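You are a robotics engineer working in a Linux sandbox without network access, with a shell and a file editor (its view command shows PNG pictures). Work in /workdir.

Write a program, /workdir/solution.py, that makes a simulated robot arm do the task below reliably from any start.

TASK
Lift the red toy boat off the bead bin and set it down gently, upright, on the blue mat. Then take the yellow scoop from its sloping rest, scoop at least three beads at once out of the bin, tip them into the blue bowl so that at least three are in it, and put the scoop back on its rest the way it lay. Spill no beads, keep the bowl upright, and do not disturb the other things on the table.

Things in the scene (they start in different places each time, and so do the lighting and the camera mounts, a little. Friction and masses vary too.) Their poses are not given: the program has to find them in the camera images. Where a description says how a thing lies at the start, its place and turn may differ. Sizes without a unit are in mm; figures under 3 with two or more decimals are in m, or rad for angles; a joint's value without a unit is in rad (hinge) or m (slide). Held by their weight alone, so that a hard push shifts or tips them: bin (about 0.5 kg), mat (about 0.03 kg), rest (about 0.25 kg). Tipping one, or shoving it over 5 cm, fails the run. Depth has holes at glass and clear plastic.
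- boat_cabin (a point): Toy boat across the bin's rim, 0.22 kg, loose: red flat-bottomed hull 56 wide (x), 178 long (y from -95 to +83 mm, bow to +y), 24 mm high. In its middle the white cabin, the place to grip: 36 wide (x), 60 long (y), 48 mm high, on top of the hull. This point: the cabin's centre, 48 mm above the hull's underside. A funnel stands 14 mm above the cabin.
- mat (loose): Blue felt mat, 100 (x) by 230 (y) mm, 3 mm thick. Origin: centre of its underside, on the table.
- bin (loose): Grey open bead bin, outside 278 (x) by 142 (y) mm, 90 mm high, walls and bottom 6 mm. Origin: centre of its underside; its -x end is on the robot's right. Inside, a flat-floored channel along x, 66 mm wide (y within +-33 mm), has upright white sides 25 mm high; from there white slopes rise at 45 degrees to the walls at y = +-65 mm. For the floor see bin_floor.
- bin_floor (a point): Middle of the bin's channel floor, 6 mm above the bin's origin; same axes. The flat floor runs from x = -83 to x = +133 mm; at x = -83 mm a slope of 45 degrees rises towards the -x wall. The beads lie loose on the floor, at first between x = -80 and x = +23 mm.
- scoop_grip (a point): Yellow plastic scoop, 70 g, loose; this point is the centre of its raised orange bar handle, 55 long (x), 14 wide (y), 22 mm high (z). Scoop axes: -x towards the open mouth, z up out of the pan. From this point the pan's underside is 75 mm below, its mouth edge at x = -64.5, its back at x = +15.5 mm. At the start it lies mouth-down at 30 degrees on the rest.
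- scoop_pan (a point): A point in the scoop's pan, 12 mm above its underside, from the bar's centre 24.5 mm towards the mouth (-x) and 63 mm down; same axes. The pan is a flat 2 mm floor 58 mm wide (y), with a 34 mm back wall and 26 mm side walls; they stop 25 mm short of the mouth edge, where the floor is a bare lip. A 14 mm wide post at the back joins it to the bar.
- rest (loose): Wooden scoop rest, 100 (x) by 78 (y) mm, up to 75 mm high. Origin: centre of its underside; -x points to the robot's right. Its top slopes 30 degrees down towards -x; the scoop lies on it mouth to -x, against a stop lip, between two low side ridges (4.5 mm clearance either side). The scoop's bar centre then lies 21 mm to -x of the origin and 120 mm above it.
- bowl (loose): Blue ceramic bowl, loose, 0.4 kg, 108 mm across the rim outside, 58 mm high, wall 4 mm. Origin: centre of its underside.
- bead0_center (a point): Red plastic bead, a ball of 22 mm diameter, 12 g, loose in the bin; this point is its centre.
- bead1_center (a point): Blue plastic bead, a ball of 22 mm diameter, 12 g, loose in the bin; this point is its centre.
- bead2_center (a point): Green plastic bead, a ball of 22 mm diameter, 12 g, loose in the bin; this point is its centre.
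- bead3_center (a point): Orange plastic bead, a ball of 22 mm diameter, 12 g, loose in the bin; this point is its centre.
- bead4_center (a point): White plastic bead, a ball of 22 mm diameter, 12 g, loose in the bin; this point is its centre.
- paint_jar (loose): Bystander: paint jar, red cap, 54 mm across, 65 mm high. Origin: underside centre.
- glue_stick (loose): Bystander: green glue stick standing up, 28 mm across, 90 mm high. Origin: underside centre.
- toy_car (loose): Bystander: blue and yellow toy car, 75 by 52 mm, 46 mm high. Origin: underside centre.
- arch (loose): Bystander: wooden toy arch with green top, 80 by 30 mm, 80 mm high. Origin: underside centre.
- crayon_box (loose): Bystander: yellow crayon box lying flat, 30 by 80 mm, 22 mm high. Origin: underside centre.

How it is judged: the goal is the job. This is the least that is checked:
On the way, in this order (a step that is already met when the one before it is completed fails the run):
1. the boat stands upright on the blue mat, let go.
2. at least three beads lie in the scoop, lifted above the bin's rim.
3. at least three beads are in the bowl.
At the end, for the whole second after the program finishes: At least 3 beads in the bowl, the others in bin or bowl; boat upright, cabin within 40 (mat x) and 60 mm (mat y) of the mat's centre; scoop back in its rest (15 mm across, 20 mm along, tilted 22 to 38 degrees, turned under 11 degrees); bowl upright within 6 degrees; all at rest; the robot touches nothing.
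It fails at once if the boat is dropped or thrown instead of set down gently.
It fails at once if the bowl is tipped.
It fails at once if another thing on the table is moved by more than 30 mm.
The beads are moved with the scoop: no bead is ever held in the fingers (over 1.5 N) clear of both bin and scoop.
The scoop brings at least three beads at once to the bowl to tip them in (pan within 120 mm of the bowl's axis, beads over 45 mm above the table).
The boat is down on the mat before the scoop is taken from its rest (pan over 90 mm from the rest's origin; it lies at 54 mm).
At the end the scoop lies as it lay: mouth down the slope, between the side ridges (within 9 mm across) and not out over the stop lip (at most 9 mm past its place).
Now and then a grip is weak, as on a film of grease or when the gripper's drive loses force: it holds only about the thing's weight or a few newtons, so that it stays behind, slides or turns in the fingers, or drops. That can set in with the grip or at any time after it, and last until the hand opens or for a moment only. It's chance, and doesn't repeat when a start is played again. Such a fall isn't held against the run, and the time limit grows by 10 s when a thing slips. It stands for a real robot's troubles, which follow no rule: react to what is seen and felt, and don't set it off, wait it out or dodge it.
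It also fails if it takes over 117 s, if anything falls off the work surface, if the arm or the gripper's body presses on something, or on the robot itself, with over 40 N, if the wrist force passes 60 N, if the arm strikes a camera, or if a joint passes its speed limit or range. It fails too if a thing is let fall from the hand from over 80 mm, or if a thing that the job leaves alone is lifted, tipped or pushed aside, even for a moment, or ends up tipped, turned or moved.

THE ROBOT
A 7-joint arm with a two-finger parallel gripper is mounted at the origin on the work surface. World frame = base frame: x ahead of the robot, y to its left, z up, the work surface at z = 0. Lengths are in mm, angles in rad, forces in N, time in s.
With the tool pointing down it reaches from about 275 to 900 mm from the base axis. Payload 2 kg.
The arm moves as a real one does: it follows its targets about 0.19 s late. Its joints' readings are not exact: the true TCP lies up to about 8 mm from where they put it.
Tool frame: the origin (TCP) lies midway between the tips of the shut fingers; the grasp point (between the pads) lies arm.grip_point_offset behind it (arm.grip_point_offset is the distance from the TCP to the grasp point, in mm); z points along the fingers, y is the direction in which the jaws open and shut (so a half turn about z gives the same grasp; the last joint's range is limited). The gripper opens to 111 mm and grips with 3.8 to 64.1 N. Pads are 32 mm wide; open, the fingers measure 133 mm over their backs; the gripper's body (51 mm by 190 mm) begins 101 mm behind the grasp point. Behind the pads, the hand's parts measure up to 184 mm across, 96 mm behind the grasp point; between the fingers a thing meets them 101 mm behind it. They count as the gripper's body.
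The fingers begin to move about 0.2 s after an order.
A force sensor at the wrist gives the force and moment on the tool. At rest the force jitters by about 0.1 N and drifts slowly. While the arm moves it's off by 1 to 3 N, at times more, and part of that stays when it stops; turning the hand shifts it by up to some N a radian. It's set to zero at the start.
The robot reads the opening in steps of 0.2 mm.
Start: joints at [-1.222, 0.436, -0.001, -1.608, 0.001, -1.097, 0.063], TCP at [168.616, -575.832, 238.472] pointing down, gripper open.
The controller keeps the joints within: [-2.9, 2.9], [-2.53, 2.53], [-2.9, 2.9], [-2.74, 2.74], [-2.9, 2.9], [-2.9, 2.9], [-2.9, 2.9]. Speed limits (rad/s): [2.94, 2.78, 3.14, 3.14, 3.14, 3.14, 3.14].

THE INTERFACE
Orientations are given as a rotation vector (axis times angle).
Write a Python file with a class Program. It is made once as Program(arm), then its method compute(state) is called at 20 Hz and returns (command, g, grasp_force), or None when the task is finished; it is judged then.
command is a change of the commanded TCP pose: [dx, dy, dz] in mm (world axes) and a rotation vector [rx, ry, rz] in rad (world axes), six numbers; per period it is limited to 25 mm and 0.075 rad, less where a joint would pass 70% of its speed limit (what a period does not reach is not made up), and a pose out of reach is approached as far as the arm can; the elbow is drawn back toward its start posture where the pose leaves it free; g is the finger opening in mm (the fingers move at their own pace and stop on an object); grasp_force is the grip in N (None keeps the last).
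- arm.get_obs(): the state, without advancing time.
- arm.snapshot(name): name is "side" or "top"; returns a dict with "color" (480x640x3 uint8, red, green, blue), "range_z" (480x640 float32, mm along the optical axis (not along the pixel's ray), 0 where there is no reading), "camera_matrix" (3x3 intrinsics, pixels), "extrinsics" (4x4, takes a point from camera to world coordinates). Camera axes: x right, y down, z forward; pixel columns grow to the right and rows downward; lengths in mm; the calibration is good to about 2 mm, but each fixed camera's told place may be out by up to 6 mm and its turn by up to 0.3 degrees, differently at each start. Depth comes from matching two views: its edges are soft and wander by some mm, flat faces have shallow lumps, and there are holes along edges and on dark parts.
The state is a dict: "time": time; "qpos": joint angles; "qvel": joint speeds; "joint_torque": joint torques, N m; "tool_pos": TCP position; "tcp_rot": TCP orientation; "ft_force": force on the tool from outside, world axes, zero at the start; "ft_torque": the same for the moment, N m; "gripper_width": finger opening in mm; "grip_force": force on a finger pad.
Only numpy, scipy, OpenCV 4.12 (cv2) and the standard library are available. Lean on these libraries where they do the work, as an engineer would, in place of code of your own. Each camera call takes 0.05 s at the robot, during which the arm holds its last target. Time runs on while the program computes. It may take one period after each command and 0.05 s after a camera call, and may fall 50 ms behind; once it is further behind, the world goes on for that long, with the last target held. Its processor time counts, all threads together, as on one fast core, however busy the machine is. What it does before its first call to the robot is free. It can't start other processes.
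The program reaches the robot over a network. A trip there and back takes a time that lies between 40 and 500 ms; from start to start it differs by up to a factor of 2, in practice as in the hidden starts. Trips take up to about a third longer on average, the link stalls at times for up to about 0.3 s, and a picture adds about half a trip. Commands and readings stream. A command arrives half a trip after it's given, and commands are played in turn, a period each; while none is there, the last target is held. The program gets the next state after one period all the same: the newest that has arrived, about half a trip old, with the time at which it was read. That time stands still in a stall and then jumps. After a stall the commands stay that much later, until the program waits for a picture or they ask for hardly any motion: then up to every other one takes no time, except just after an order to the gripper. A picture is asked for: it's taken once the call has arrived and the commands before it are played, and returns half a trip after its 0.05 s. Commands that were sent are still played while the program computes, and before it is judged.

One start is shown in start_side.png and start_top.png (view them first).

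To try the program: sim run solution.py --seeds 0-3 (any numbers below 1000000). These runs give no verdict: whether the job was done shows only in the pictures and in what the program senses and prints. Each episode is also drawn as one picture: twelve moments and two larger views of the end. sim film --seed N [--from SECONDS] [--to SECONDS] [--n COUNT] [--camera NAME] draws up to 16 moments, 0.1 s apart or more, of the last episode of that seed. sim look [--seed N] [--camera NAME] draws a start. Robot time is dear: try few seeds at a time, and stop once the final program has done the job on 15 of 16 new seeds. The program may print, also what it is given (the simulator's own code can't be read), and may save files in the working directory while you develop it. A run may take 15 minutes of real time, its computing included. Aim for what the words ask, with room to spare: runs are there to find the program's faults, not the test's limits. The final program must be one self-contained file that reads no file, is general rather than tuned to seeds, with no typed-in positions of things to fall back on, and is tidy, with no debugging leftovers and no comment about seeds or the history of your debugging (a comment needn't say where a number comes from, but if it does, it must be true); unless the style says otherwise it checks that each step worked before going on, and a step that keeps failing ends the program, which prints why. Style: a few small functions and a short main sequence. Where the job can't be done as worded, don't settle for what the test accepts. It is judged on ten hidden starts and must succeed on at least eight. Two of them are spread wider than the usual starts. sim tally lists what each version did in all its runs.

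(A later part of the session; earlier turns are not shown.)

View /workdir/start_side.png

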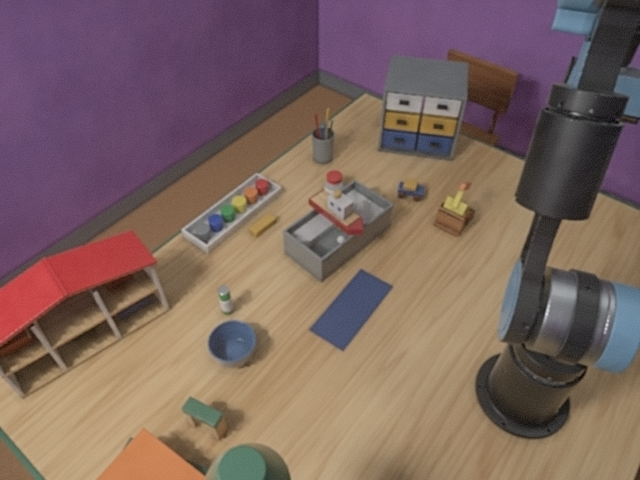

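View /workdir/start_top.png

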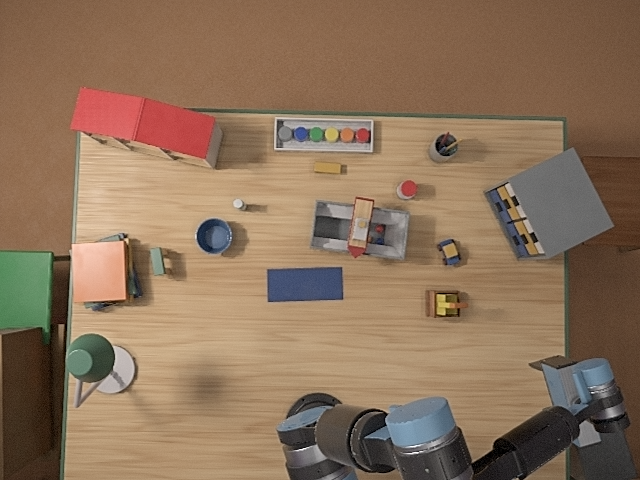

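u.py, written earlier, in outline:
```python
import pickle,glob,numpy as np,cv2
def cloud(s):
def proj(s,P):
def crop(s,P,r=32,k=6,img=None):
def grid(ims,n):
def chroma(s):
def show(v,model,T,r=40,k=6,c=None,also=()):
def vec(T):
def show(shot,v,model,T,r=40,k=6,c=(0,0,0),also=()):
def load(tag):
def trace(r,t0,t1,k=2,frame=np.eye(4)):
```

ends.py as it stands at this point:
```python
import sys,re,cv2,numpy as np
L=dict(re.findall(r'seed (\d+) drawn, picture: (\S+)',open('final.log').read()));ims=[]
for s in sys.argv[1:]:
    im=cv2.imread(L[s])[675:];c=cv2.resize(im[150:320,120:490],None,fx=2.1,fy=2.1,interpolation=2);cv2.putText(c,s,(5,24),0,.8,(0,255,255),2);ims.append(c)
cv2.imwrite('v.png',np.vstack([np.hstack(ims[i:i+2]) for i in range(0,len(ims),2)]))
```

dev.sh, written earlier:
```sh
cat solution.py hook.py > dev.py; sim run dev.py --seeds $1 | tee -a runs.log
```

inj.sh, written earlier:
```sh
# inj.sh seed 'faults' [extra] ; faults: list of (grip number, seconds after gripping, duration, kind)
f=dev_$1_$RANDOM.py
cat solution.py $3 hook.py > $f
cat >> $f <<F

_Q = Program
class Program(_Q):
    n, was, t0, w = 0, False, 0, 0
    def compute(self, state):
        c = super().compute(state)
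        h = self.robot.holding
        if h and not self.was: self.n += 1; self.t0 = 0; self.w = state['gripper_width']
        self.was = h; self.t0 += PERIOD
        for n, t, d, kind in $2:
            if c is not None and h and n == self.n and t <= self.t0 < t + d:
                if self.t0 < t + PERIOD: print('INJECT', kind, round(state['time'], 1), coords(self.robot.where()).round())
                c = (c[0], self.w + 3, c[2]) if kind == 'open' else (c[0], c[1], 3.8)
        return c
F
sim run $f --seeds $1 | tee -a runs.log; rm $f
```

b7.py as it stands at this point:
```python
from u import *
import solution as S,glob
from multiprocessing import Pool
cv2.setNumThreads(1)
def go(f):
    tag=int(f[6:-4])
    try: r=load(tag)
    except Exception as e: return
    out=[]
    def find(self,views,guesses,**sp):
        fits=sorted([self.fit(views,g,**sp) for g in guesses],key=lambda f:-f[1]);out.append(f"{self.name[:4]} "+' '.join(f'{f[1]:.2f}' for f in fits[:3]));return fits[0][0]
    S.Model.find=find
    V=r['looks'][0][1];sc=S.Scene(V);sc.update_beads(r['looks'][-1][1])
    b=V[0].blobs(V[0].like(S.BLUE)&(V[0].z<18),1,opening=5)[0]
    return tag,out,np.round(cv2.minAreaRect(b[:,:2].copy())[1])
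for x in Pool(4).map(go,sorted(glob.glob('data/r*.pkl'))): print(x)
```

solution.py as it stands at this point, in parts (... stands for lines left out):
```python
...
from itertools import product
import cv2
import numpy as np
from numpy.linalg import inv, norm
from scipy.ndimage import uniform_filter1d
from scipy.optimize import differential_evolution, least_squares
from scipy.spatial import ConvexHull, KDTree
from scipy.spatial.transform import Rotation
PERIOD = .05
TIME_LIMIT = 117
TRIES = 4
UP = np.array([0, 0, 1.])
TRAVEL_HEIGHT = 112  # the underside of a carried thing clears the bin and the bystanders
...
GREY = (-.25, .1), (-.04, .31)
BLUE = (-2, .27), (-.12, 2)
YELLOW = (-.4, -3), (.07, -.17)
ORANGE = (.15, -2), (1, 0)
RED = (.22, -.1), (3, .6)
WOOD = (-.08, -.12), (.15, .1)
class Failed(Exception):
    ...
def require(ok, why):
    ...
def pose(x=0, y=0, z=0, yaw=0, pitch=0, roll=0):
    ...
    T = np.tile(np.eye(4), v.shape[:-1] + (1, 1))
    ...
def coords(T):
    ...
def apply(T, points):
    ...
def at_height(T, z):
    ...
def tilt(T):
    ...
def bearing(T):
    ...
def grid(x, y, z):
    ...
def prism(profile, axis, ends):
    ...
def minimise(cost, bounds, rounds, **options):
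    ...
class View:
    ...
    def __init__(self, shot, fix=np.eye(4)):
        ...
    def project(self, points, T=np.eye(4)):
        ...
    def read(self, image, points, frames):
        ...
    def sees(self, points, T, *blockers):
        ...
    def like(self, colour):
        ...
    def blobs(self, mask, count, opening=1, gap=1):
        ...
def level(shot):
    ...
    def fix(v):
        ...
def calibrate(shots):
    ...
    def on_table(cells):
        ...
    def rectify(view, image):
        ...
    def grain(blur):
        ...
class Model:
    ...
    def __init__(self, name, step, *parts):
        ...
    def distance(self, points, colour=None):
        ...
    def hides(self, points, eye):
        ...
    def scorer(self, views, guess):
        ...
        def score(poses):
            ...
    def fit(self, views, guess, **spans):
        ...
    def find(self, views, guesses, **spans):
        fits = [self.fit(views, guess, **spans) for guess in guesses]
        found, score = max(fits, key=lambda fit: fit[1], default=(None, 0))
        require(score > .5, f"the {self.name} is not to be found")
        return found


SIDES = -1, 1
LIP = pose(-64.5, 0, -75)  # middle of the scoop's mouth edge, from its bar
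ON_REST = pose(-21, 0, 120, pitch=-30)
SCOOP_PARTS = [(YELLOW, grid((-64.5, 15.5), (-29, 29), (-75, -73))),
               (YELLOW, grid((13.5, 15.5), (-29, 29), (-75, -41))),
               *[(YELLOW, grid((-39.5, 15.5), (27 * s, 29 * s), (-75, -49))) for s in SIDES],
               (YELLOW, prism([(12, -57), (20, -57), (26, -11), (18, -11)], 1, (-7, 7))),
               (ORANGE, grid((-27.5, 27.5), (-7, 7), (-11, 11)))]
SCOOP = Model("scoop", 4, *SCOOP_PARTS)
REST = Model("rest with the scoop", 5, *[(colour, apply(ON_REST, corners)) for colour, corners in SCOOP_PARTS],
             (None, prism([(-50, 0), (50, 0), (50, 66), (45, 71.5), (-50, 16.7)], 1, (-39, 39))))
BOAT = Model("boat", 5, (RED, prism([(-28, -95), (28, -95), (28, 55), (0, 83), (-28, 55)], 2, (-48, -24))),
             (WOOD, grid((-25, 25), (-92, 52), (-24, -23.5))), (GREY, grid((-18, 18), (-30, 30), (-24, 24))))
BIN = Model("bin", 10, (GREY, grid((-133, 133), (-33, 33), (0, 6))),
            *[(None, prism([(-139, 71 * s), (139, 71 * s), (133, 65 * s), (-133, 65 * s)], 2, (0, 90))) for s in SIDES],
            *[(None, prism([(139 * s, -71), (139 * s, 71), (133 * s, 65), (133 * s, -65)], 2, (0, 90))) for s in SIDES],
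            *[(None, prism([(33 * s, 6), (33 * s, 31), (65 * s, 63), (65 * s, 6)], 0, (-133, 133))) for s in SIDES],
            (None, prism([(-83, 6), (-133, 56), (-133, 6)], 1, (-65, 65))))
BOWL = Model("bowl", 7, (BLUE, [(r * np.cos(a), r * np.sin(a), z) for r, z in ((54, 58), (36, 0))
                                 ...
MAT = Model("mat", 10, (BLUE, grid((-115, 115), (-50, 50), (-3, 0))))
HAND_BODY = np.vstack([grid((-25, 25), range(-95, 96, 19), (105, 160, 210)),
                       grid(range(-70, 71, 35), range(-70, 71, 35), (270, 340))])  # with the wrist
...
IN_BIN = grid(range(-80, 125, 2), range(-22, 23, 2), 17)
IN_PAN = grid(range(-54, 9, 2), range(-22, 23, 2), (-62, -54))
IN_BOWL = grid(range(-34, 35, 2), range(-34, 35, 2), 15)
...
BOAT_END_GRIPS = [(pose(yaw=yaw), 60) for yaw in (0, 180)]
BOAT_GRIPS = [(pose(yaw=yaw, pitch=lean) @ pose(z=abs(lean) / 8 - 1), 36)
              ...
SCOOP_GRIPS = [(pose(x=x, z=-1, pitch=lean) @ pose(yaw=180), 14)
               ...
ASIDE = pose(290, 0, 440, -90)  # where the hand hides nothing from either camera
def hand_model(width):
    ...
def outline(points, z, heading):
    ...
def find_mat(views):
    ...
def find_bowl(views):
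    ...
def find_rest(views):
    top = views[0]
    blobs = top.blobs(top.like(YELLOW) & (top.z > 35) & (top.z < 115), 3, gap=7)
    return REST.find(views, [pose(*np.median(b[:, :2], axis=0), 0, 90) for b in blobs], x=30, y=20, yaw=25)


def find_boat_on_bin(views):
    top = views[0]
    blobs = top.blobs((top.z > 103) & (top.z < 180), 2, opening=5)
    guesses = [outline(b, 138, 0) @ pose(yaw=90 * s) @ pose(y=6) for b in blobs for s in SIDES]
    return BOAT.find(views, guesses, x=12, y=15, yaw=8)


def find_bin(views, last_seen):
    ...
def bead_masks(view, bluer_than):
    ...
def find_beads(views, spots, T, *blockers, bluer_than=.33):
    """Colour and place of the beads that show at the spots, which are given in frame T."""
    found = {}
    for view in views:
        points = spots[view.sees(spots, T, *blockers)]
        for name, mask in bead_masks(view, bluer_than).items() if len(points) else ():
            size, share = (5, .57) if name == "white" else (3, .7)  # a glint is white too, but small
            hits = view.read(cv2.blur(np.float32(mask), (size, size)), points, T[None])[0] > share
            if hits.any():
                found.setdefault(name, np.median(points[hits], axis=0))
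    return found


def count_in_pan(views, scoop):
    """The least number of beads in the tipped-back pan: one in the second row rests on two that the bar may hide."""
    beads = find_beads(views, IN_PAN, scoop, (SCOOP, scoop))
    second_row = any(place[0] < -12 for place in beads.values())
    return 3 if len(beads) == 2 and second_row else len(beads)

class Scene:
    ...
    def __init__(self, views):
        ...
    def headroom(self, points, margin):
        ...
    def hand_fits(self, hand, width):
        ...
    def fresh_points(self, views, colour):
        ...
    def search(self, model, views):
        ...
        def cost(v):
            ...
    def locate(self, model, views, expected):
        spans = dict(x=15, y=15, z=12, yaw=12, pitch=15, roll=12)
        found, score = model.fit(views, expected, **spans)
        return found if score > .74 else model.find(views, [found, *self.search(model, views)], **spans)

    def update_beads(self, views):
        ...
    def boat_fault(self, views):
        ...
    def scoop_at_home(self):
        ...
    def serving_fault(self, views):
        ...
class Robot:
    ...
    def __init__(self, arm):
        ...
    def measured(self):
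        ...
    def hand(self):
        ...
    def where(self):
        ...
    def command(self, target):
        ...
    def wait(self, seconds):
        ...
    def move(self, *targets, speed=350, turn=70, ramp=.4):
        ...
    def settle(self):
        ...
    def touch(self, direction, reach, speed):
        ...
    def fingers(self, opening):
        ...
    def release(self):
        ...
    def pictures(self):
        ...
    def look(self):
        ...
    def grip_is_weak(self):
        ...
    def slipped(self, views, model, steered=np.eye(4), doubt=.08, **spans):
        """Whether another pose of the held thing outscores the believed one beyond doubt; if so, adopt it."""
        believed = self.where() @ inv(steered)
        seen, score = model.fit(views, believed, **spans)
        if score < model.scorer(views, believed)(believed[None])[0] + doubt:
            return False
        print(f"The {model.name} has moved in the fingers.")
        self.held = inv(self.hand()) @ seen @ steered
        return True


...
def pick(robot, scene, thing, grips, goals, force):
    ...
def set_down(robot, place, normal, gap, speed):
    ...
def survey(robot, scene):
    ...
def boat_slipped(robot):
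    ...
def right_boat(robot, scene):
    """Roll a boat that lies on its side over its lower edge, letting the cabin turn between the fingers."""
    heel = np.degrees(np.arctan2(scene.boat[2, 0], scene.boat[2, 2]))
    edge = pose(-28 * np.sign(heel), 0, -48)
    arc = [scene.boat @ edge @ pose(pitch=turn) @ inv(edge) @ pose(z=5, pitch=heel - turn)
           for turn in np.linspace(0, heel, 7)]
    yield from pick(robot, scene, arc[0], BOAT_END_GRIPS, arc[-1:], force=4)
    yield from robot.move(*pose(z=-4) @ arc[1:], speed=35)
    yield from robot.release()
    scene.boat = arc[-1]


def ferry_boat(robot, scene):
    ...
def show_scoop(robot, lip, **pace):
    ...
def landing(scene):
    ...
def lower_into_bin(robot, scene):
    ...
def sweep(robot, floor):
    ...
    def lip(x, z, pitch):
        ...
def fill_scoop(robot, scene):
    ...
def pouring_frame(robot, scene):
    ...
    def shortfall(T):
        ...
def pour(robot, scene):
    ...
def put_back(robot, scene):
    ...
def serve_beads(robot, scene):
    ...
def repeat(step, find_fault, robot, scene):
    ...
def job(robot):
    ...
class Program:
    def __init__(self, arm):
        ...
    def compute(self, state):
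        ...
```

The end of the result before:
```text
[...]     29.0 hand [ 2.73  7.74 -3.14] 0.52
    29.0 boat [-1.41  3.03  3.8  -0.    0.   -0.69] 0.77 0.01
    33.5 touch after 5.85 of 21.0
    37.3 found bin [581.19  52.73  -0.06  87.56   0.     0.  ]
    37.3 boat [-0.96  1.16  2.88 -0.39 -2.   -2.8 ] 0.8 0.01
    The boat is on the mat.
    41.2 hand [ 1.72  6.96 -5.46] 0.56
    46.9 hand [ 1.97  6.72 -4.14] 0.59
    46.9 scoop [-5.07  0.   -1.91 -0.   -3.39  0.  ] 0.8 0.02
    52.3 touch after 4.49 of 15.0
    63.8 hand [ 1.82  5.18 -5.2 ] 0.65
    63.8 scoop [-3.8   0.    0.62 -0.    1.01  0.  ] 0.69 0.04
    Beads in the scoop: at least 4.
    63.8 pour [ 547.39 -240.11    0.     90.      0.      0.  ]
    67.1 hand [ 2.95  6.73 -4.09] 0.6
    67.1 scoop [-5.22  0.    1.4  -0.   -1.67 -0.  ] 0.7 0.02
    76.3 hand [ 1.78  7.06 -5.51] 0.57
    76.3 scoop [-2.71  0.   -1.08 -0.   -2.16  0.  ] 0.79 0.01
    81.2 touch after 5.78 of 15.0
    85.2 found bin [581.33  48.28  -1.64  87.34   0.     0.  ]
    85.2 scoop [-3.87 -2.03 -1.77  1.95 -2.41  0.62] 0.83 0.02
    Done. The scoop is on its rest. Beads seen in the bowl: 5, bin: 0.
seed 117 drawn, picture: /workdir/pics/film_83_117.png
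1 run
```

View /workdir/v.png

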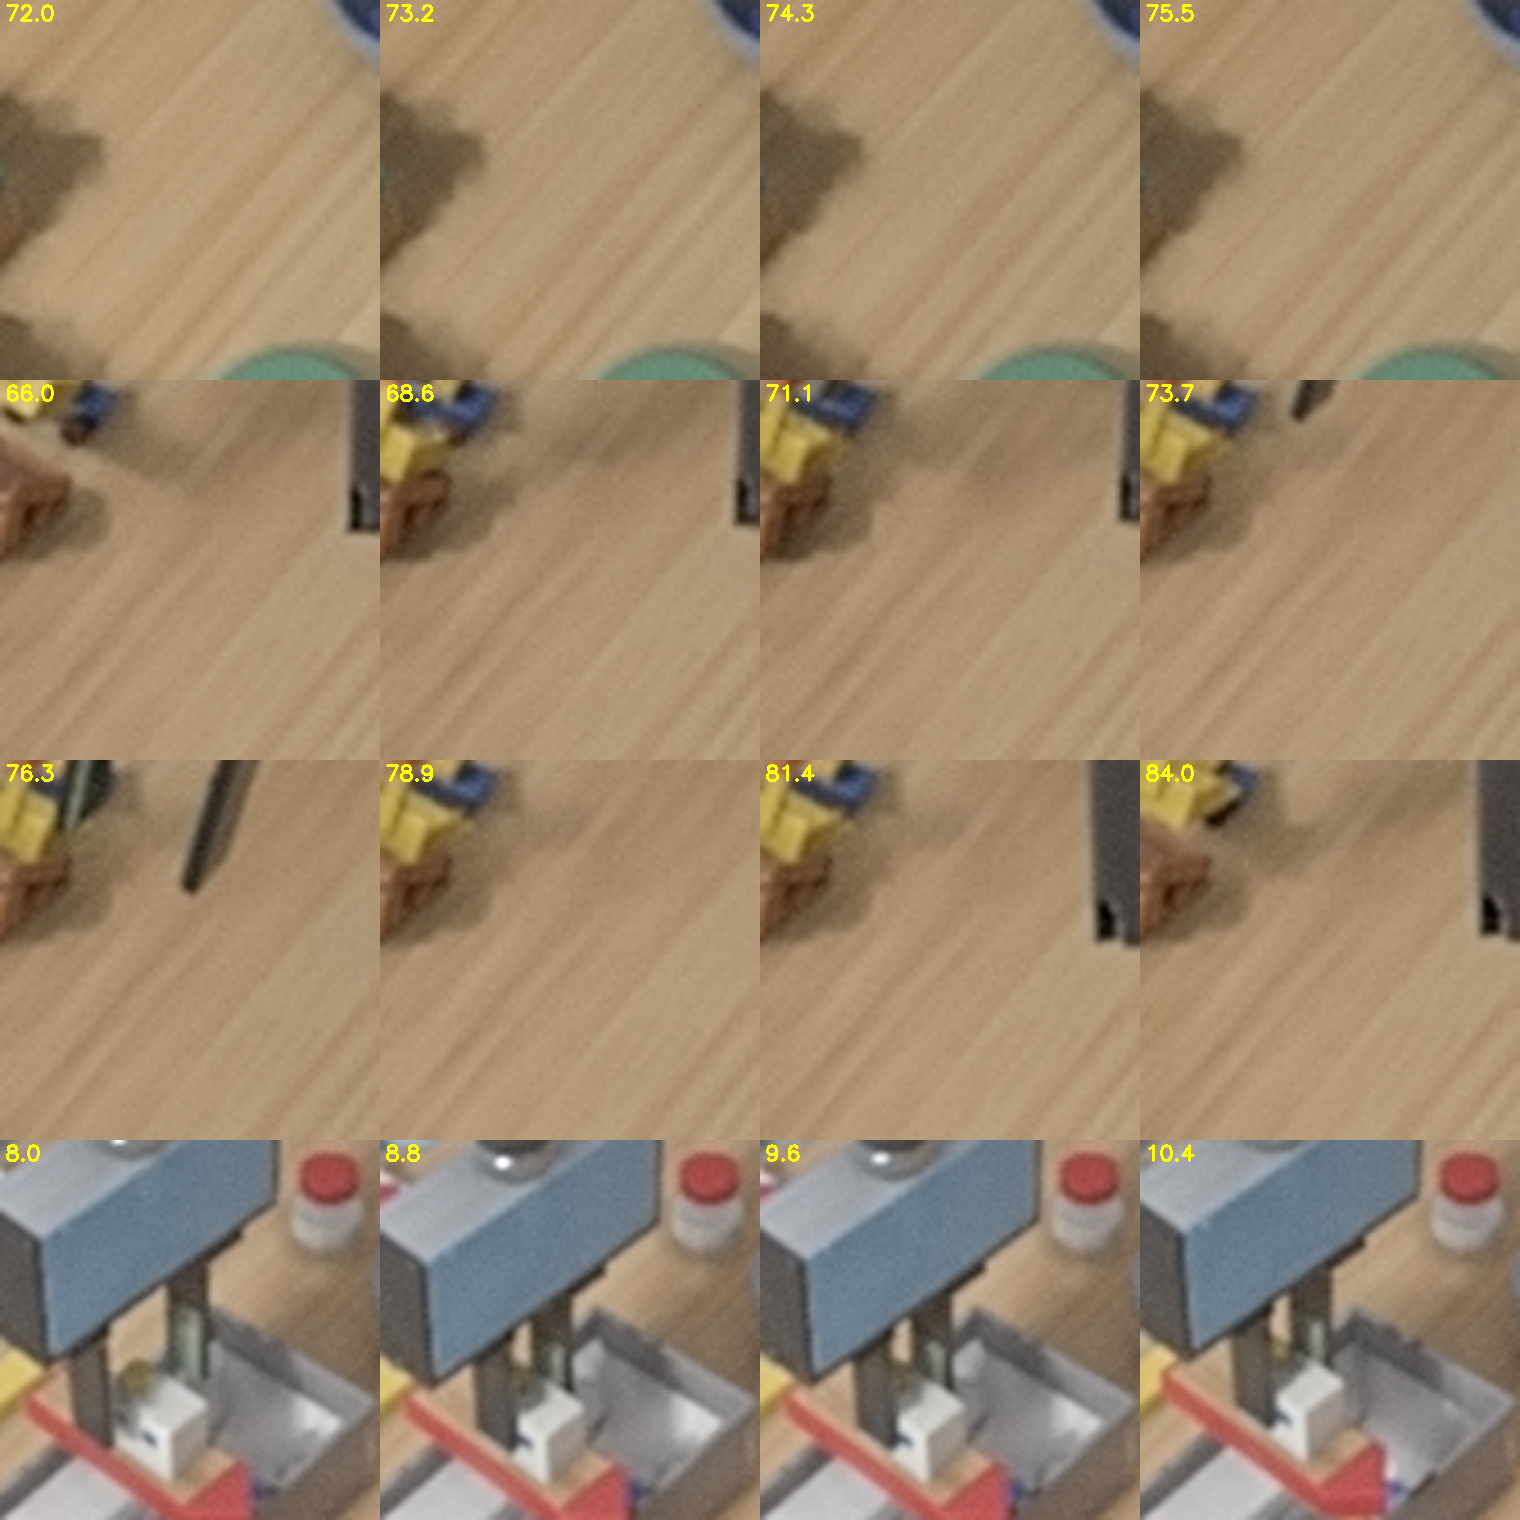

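```bash
cd /workdir && python - <<'E'
s=open('solution.py').read()
def rep(a,b):
    global s
    assert s.count(a)==1,a
    s=s.replace(a,b)
rep('''        return found


SIDES''','''        return found

    def has_moved(self, views, believed, seen, doubt):
        """Whether the seen pose differs from the believed one, and fits better, by more than noise would explain."""
        before, after = (self.scorer(views, T)(T[None])[0] for T in (believed, seen))
        shift = norm(apply(seen, self.edges) - apply(believed, self.edges), axis=1).max()
        return after > before + doubt and shift > 10


SIDES''')
rep('''        """Whether another pose of the held thing outscores the believed one beyond doubt; if so, adopt it."""''','''        """Whether the held thing lies otherwise in the fingers than believed; if so, adopt what is seen."""''')
rep('''        seen, score = model.fit(views, believed, **spans)
        if score < model.scorer(views, believed)(believed[None])[0] + doubt:
''','''        seen, _ = model.fit(views, believed, **spans)
        if not model.has_moved(views, believed, seen, doubt):
''')
rep('''        return found if score > .74 else model.find(views, [found, *self.search(model, views)], **spans)
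''','''        if score < .74:
            found = model.find(views, [found, *self.search(model, views)], **spans)
        return found if model.has_moved(views, expected, found, doubt=.06) else expected
''')
rep('''    top = views[0]
    blobs = top.blobs(top.like(YELLOW) & (top.z > 35) & (top.z < 115), 3, gap=7)
''','''    blobs = [b for v in views for b in v.blobs(v.like(YELLOW) & (v.z > 35) & (v.z < 115), 3, gap=7)]
''')
rep('''    scene.boat = arc[-1]
''','''    scene.boat = arc[-1] @ pose(z=-5)
''')
open('solution.py','w').write(s)
E
cat > t7.py <<'E'
from u import *
import solution as S,glob,os,time
from multiprocessing import Pool
cv2.setNumThreads(1)
def go(f):
    tag=int(f[6:-4])
    try: r=load(tag)
    except Exception: return ''
    t=time.process_time();sc=S.Scene(r['looks'][0][1]);t=time.process_time()-t;V=r['looks'][-1][1];sc.update_beads(V)
    f=sc.serving_fault(V);sc.boat=sc.mat@S.pose(z=48,yaw=-90)
    return f"{tag} {t:.1f} {S.coords(sc.home)[[0,1,3]].round()} {f} | {sc.boat_fault(V)} | {len(sc.in_bowl)} {S.coords(np.linalg.inv(sc.home)@sc.scoop).round()}"
print('\n'.join(Pool(4).map(go,sorted(glob.glob('data/r*.pkl'),key=os.path.getmtime))))
E
OMP_NUM_THREADS=1 python t7.py
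python - <<'E'
import cv2,numpy as np
a=cv2.imread('/workdir/pics/film_78_115.png')[675:];b=cv2.imread('/workdir/pics/film_82_116.png')
cv2.imwrite('/workdir/v.png',np.hstack([cv2.resize(a[290:380,830:920],None,fx=5,fy=5,interpolation=2),cv2.resize(a[235:325,180:270],None,fx=5,fy=5,interpolation=2),cv2.resize(b[450+70:450+120,300+175:300+225],None,fx=9,fy=9,interpolation=2)]))
E
```

View /workdir/v.png

```text
5965 0.9 [585. 369.  84.] fewer than three beads are in the bowl | None | 0 [ 0.  0. -0.  0.  0.  0.]
5964 0.9 [ 460. -278.   91.] fewer than three beads are in the bowl | None | 0 [ 0.  0.  0. -0.  0.  0.]
8864 1.0 [ 460. -278.   91.] fewer than three beads are in the bowl | None | 0 [ 0.  0.  0. -0.  0.  0.]
10171 1.0 [585. 369.  84.] the scoop does not lie on its rest as it did | None | 5 [ 0. -2.  5.  2. -3. 12.]
10174 1.0 [491. 322.  94.] None | None | 5 [-0.  0. -0. -0.  0.  0.]
10173 0.9 [ 460. -278.   91.] the scoop does not lie on its rest as it did | None | 3 [-19.   0.   1.   1.  13.  -1.]
15323 0.9 [ 390. -348.  100.] None | None | 4 [ 0.  0.  0.  0.  0. -0.]
15324 0.9 [ 459. -263.   89.] None | None | 5 [ 0.  0.  0. -0.  0.  0.]
15325 0.9 [536. 372.  99.] None | None | 4 [-0.  0. -0. -0.  0.  0.]
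20293 0.9 [544. 284.  98.] fewer than three beads are in the bowl | the boat does not stand upright on the mat | 0 [ 0.  0. -0.  0.  0. -0.]
20301 0.8 [506. 274.  96.] fewer than three beads are in the bowl | the boat does not stand upright on the mat | 0 [ 0.  0. -0. -0.  0. -0.]
20295 0.9 [601. 317.  89.] the scoop does not lie on its rest as it did | the boat does not stand upright on the mat | 0 [-261.  -76.  112.  -12.   23.   39.]
20290 0.9 [ 612. -361.   98.] the scoop does not lie on its rest as it did | the boat does not stand upright on the mat | 0 [  87.  -33. -160. -168.   59. -156.]
31201 1.0 [ 460. -278.   91.] None | None | 5 [ 0.  0.  0. -0.  0.  0.]
31203 1.0 [585. 369.  84.] None | None | 4 [ 0.  0. -0.  0.  0.  0.]
2138 0.9 [ 485. -368.   83.] None | None | 5 [ 0.  0.  0. -0.  0.  0.]
2133 0.9 [ 497. -381.   97.] None | None | 5 [ 0.  0.  0. -0.  0. -0.]
2143 0.9 [ 493. -346.   92.] None | None | 5 [0. 0. 0. 0. 0. 0.]

11715 0.9 [ 639. -293.  105.] the scoop does not lie on its rest as it did | None | 0 [ 435. -112. -295.  -11.   31.   -1.]
11710 1.0 [525. 288.  85.] the scoop does not lie on its rest as it did | None | 1 [-543.   38.  256.    3.  -43.   -5.]
11718 1.0 [ 442. -364.   81.] fewer than three beads are in the bowl | None | 0 [-0.  0. -0.  0.  0. -0.]
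11711 0.9 [609. 180.  85.] fewer than three beads are in the bowl | None | 0 [ 0.  0. -0. -0.  0. -0.]
19720 0.9 [609. 180.  85.] None | None | 5 [ 0.  0. -0. -0.  0. -0.]
19716 0.9 [525. 288.  85.] None | None | 5 [ 0. -0.  0. -0.  0.  0.]
19715 0.9 [ 548. -228.   92.] None | None | 5 [ 0.  0.  0. -0.  0.  0.]
19723 0.8 [ 438. -414.   91.] None | None | 4 [ 0.  0. -0. -0.  0. -0.]
27696 0.9 [457. 342. 103.] fewer than three beads are in the bowl | the boat does not stand upright on the mat | 0 [ 0.  0. -0. -0.  0.  0.]
27708 0.9 [ 612. -361.   98.] fewer than three beads are in the bowl | the boat does not stand upright on the mat | 0 [ 0.  0.  0. -0.  0. -0.]
27699 1.0 [ 404. -335.   80.] None | None | 5 [ 0.  0. -0.  0.  0. -0.]
1102 0.8 [457. 342. 103.] fewer than three beads are in the bowl | the boat does not stand upright on the mat | 0 [ 0.  0. -0. -0.  0.  0.]
1101 1.0 [ 404. -335.   80.] None | None | 5 [ 0.  0. -0.  0.  0. -0.]
1100 1.1 [ 612. -361.   98.] fewer than three beads are in the bowl | the boat does not stand upright on the mat | 0 [ 0.  0.  0. -0.  0. -0.]
1107 0.9 [ 428. -217.   85.] the scoop does not lie on its rest as it did | None | 3 [-19.  -0.   6.   1.  14.   1.]
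8208 0.9 [457. 342. 103.] fewer than three beads are in the bowl | the boat does not stand upright on the mat | 0 [ 0.  0. -0. -0.  0.  0.]
8201 1.0 [ 612. -361.   98.] fewer than three beads are in the bowl | the boat does not stand upright on the mat | 0 [ 0.  0.  0. -0.  0. -0.]
8204 0.9 [ 428. -217.   85.] None | None | 4 [-0.  0.  0. -0.  0. -0.]
12401 1.0 [ 466. -383.   90.] None | None | 5 [0. 0. 0. 0. 0. 0.]
12397 0.9 [444. 236.  79.] None | None | 5 [0. 0. 0. 0. 0. 0.]
12402 1.0 [ 612. -361.   98.] the scoop does not lie on its rest as it did | None | 4 [-12.  -8.  32.   6. -28.   3.]
10166 0.9 [ 428. -217.   85.] None | None | 5 [-0.  0.  0. -0.  0. -0.]
10167 1.0 [469. 370.  80.] None | None | 5 [-0.  0. -0.  0.  0. -0.]
30619 1.0 [ 515. -382.   86.] None | None | 5 [ 0.  0.  0.  0.  0. -0.]
30618 0.9 [478. 378.  99.] None | None | 5 [-0. -0. -0.  0.  0.  0.]
```

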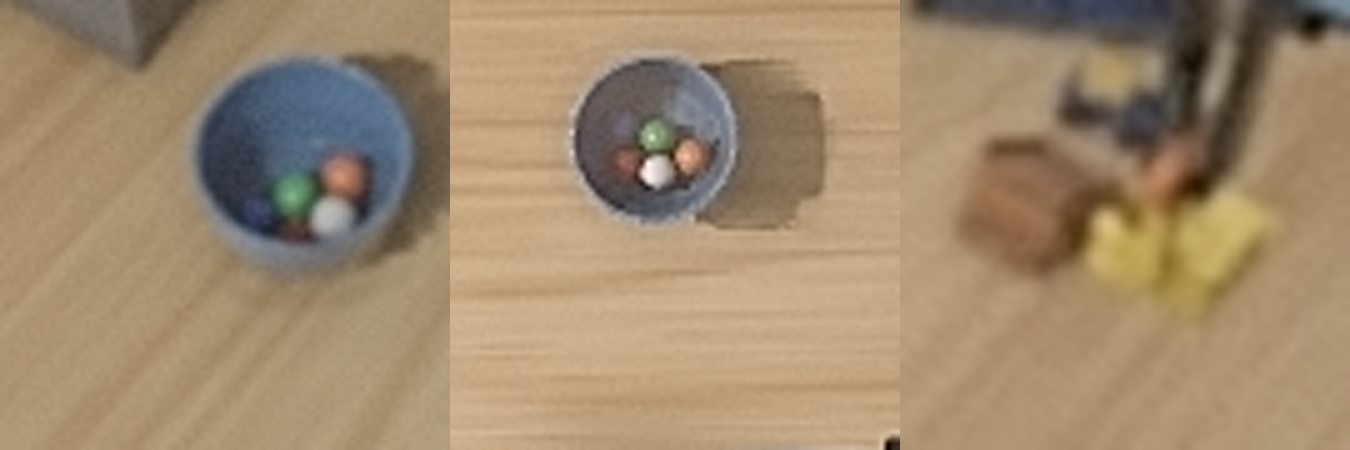

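```bash
cd /workdir && awk 'length>120{print FILENAME": "FNR}' solution.py; md5sum solution.py; sim run solution.py --seeds 120-123 | tee final.log | grep -v "drawn\|printed";  sim run solution.py --seeds 124-127 | tee -a final.log | grep -v "drawn\|printed"; python ends.py 120 121 122 123 124 125 126 127
```

View /workdir/v.png

```text
965b9f6b9b95158aae74cd2994924c0c  solution.py
seed 120: ran (72.74 s, 2.53 s of it while the program computed)
  peaks (forces smoothed over 0.04 s; joint_speed as a share of its limit): {'wrist_N': 23.45, 'joint_speed': 0.4}
    The boat is on the mat.
    Beads in the scoop: at least 5.
    Done. The scoop is on its rest. Beads seen in the bowl: 5, bin: 0.
seed 121: ran (89.61 s, 3.08 s of it while the program computed)
  peaks (forces smoothed over 0.04 s; joint_speed as a share of its limit): {'wrist_N': 21.12, 'joint_speed': 0.4}
    The boat has moved in the fingers.
    Setting the boat back for a new grip.
    Not done yet: the boat does not stand upright on the mat.
    The boat is on the mat.
    Beads in the scoop: at least 4.
    Done. The scoop is on its rest. Beads seen in the bowl: 3, bin: 1.
seed 122: ran (71.0 s, 2.58 s of it while the program computed)
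  peaks (forces smoothed over 0.04 s; joint_speed as a share of its limit): {'wrist_N': 22.59, 'joint_speed': 0.43}
    The boat is on the mat.
    Beads in the scoop: at least 4.
    Done. The scoop is on its rest. Beads seen in the bowl: 3, bin: 0.
seed 123: ran (75.46 s, 2.49 s of it while the program computed)
  peaks (forces smoothed over 0.04 s; joint_speed as a share of its limit): {'wrist_N': 22.74, 'joint_speed': 0.41}
    The boat is on the mat.
    Beads in the scoop: at least 4.
    Done. The scoop is on its rest. Beads seen in the bowl: 5, bin: 0.
4 run
seed 124: ran (71.47 s, 2.47 s of it while the program computed)
  peaks (forces smoothed over 0.04 s; joint_speed as a share of its limit): {'wrist_N': 20.37, 'joint_speed': 0.3}
    The boat is on the mat.
    Beads in the scoop: at least 4.
    Done. The scoop is on its rest. Beads seen in the bowl: 5, bin: 0.
seed 125: ran (74.74 s, 2.49 s of it while the program computed)
  peaks (forces smoothed over 0.04 s; joint_speed as a share of its limit): {'wrist_N': 18.45, 'joint_speed': 0.37}
    The boat is on the mat.
    Beads in the scoop: at least 5.
    Done. The scoop is on its rest. Beads seen in the bowl: 5, bin: 0.
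seed 126: ran (70.08 s, 2.49 s of it while the program computed)
  peaks (forces smoothed over 0.04 s; joint_speed as a share of its limit): {'wrist_N': 15.29, 'joint_speed': 0.3}
    The boat is on the mat.
    Beads in the scoop: at least 3.
    Done. The scoop is on its rest. Beads seen in the bowl: 4, bin: 1.
seed 127: ran (76.88 s, 2.58 s of it while the program computed)
  peaks (forces smoothed over 0.04 s; joint_speed as a share of its limit): {'wrist_N': 23.93, 'joint_speed': 0.41}
    The boat is on the mat.
    Beads in the scoop: at least 5.
    Done. The scoop is on its rest. Beads seen in the bowl: 5, bin: 0.
4 run
```

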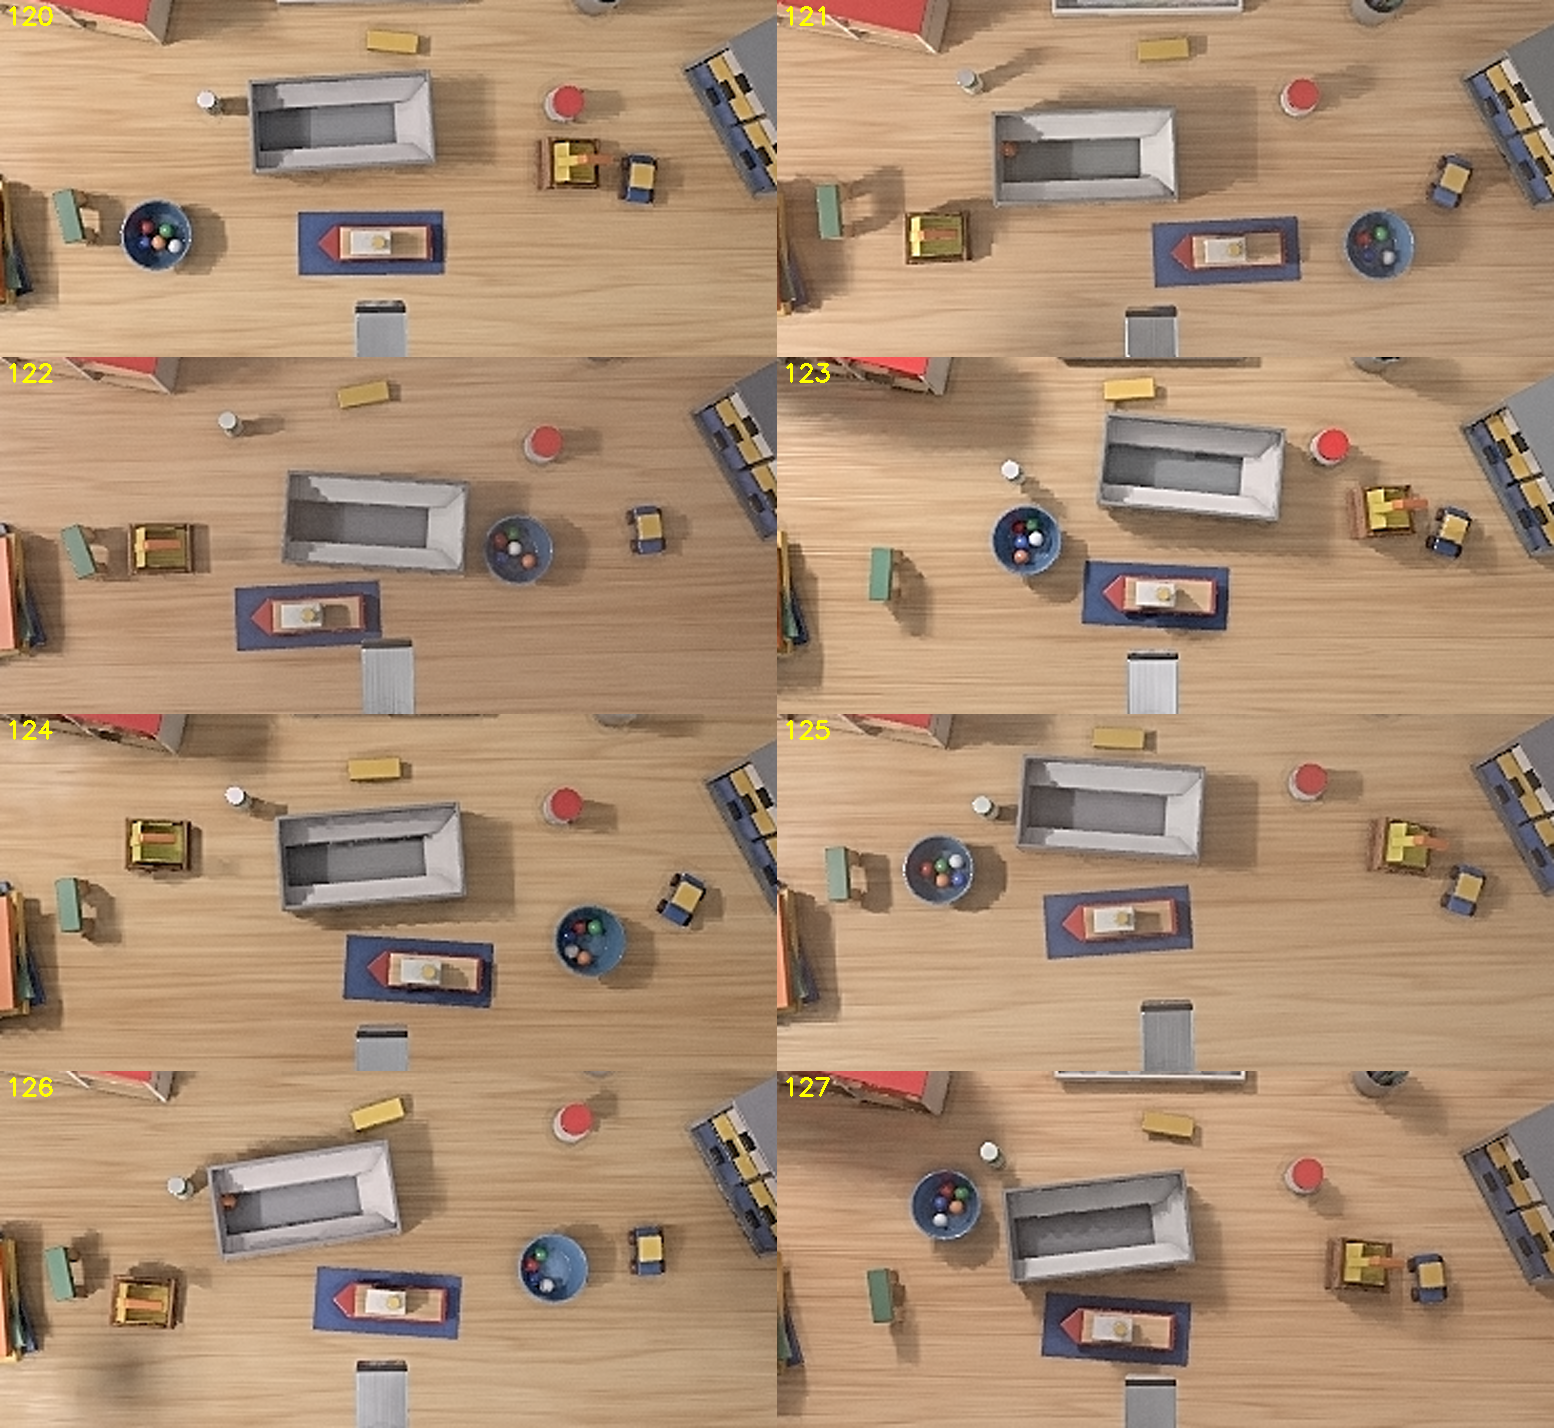

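```bash
cd /workdir && sim run solution.py --seeds 128-131 | tee -a final.log | grep -v "drawn\|printed";  sim run solution.py --seeds 132-135 | tee -a final.log | grep -v "drawn\|printed"; python ends.py 128 129 130 131 132 133 134 135; sim tally | tail -6
```

View /workdir/v.png

```text
seed 128: ran (75.41 s, 1.98 s of it while the program computed)
  peaks (forces smoothed over 0.04 s; joint_speed as a share of its limit): {'wrist_N': 22.74, 'joint_speed': 0.34}
    The boat is on the mat.
    Beads in the scoop: at least 5.
    Done. The scoop is on its rest. Beads seen in the bowl: 5, bin: 0.
seed 129: ran (73.22 s, 2.5 s of it while the program computed)
  peaks (forces smoothed over 0.04 s; joint_speed as a share of its limit): {'wrist_N': 21.02, 'joint_speed': 0.36}
    The boat is on the mat.
    Beads in the scoop: at least 3.
    Done. The scoop is on its rest. Beads seen in the bowl: 4, bin: 1.
seed 130: ran (66.83 s, 2.46 s of it while the program computed)
  peaks (forces smoothed over 0.04 s; joint_speed as a share of its limit): {'wrist_N': 19.41, 'joint_speed': 0.34}
    The boat is on the mat.
    Beads in the scoop: at least 5.
    Done. The scoop is on its rest. Beads seen in the bowl: 5, bin: 0.
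seed 131: ran (70.76 s, 2.51 s of it while the program computed)
  peaks (forces smoothed over 0.04 s; joint_speed as a share of its limit): {'wrist_N': 18.14, 'joint_speed': 0.41}
    The boat is on the mat.
    Beads in the scoop: at least 4.
    Done. The scoop is on its rest. Beads seen in the bowl: 5, bin: 0.
4 run
seed 132: ran (76.88 s, 2.68 s of it while the program computed)
  peaks (forces smoothed over 0.04 s; joint_speed as a share of its limit): {'wrist_N': 23.0, 'joint_speed': 0.33}
    The boat is on the mat.
    Beads in the scoop: at least 5.
    Done. The scoop is on its rest. Beads seen in the bowl: 5, bin: 0.
seed 133: ran (76.03 s, 2.41 s of it while the program computed)
  peaks (forces smoothed over 0.04 s; joint_speed as a share of its limit): {'wrist_N': 18.17, 'joint_speed': 0.32}
    The boat is on the mat.
    Beads in the scoop: at least 5.
    Done. The scoop is on its rest. Beads seen in the bowl: 5, bin: 0.
seed 134: ran (76.73 s, 2.62 s of it while the program computed)
  peaks (forces smoothed over 0.04 s; joint_speed as a share of its limit): {'wrist_N': 23.76, 'joint_speed': 0.38}
    The boat is on the mat.
    Beads in the scoop: at least 5.
    Done. The scoop is on its rest. Beads seen in the bowl: 5, bin: 0.
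seed 135: ran (70.54 s, 2.28 s of it while the program computed)
  peaks (forces smoothed over 0.04 s; joint_speed as a share of its limit): {'wrist_N': 22.77, 'joint_speed': 0.46}
    The boat is on the mat.
    Beads in the scoop: at least 5.
    Done. The scoop is on its rest. Beads seen in the bowl: 5, bin: 0.
4 run
version 41, solution.py: 8 runs, on seeds 104-111; peak wrist force 24 N, highest fall 67 mm, largest shift of a thing to be left alone 0 mm
version 42, dev_42_25393.py: 1 runs, on seeds 42; peak wrist force 18 N, highest fall 53 mm, largest shift of a thing to be left alone 0 mm
version 43, dev_106_8518.py: 1 runs, on seeds 106; peak wrist force 18 N, highest fall 28 mm, largest shift of a thing to be left alone 0 mm
version 44, solution.py: 8 runs, on seeds 112-119; peak wrist force 22 N, highest fall 51 mm, largest shift of a thing to be left alone 0 mm
version 45, dev_117_30432.py: 2 runs, on seeds 116-117; peak wrist force 23 N, highest fall 52 mm, largest shift of a thing to be left alone 0 mm
version 46, solution.py as it stands: 16 runs, on seeds 120-135; peak wrist force 24 N, highest fall 67 mm, largest shift of a thing to be left alone 0 mm
```

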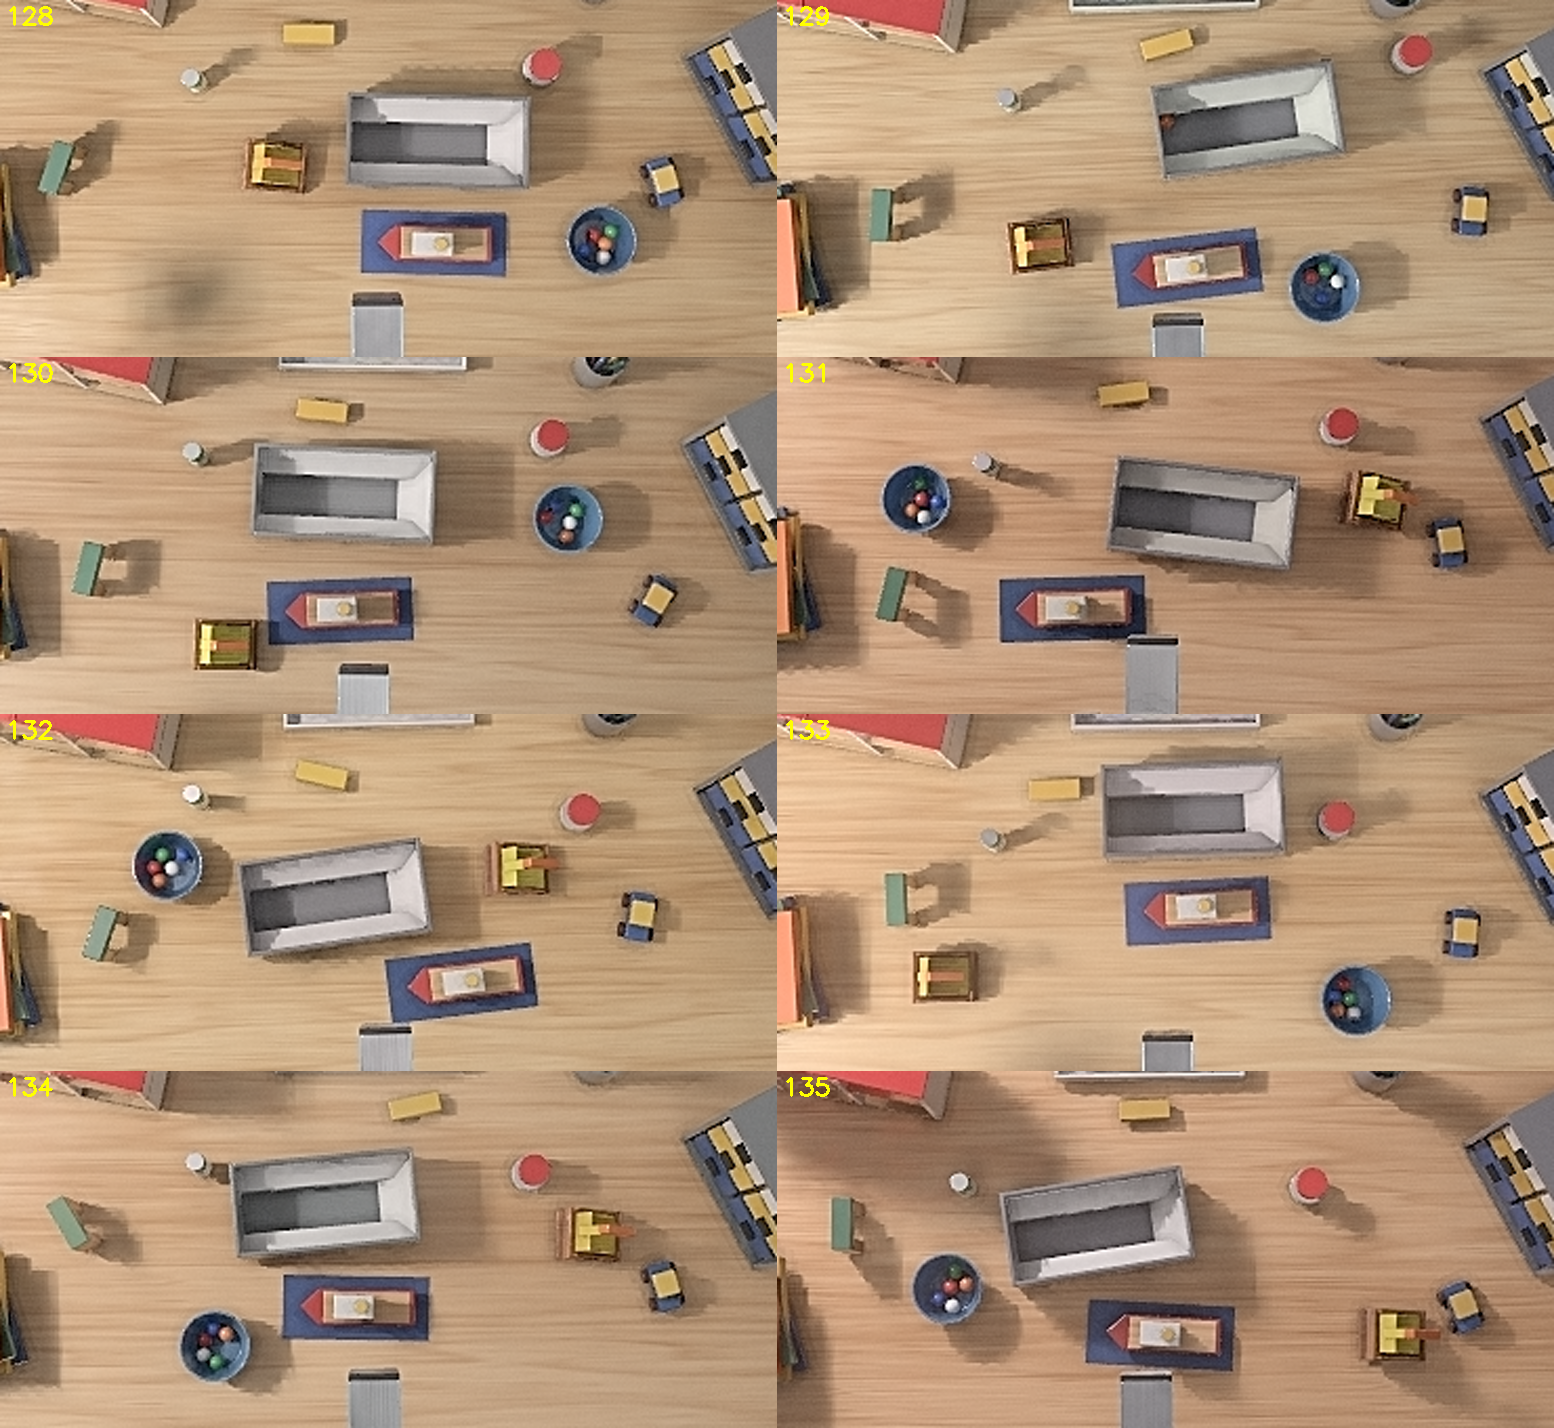

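```bash
cd /workdir && md5sum solution.py; wc -l solution.py; grep -n -i "seed\|open(\|pickle\|debug" solution.py; python - <<'E'
import ast,re
s=open('solution.py').read();t=ast.parse(s);names=set()
for n in ast.walk(t):
    if isinstance(n,(ast.FunctionDef,ast.ClassDef)): names.add(n.name)
    if isinstance(n,ast.alias): names.add(n.asname or n.name)
    if isinstance(n,ast.Name) and isinstance(n.ctx,ast.Store): names.add(n.id)
print('used once:',[n for n in names if len(re.findall(r'\b'+n+r'\b',s))<2])
E
mkdir -p dev && mv b*.py t[0-9].py dev.py dev.sh exp.py grab.py hook.py inj.sh last.py lk.py o[1-4] old_solution.py ov.py per.py probe.py u.py v.py fz.py ends.py *.log [abcv].png v2.png data dev/ ; ls; sim tally | tail -1
```

```text
965b9f6b9b95158aae74cd2994924c0c  solution.py
792 solution.py
used once: ['Program', 'compute']
dev
pics
solution.py
start_side.png
start_top.png
version 46, solution.py as it stands: 16 runs, on seeds 120-135; peak wrist force 24 N, highest fall 67 mm, largest shift of a thing to be left alone 0 mm
```

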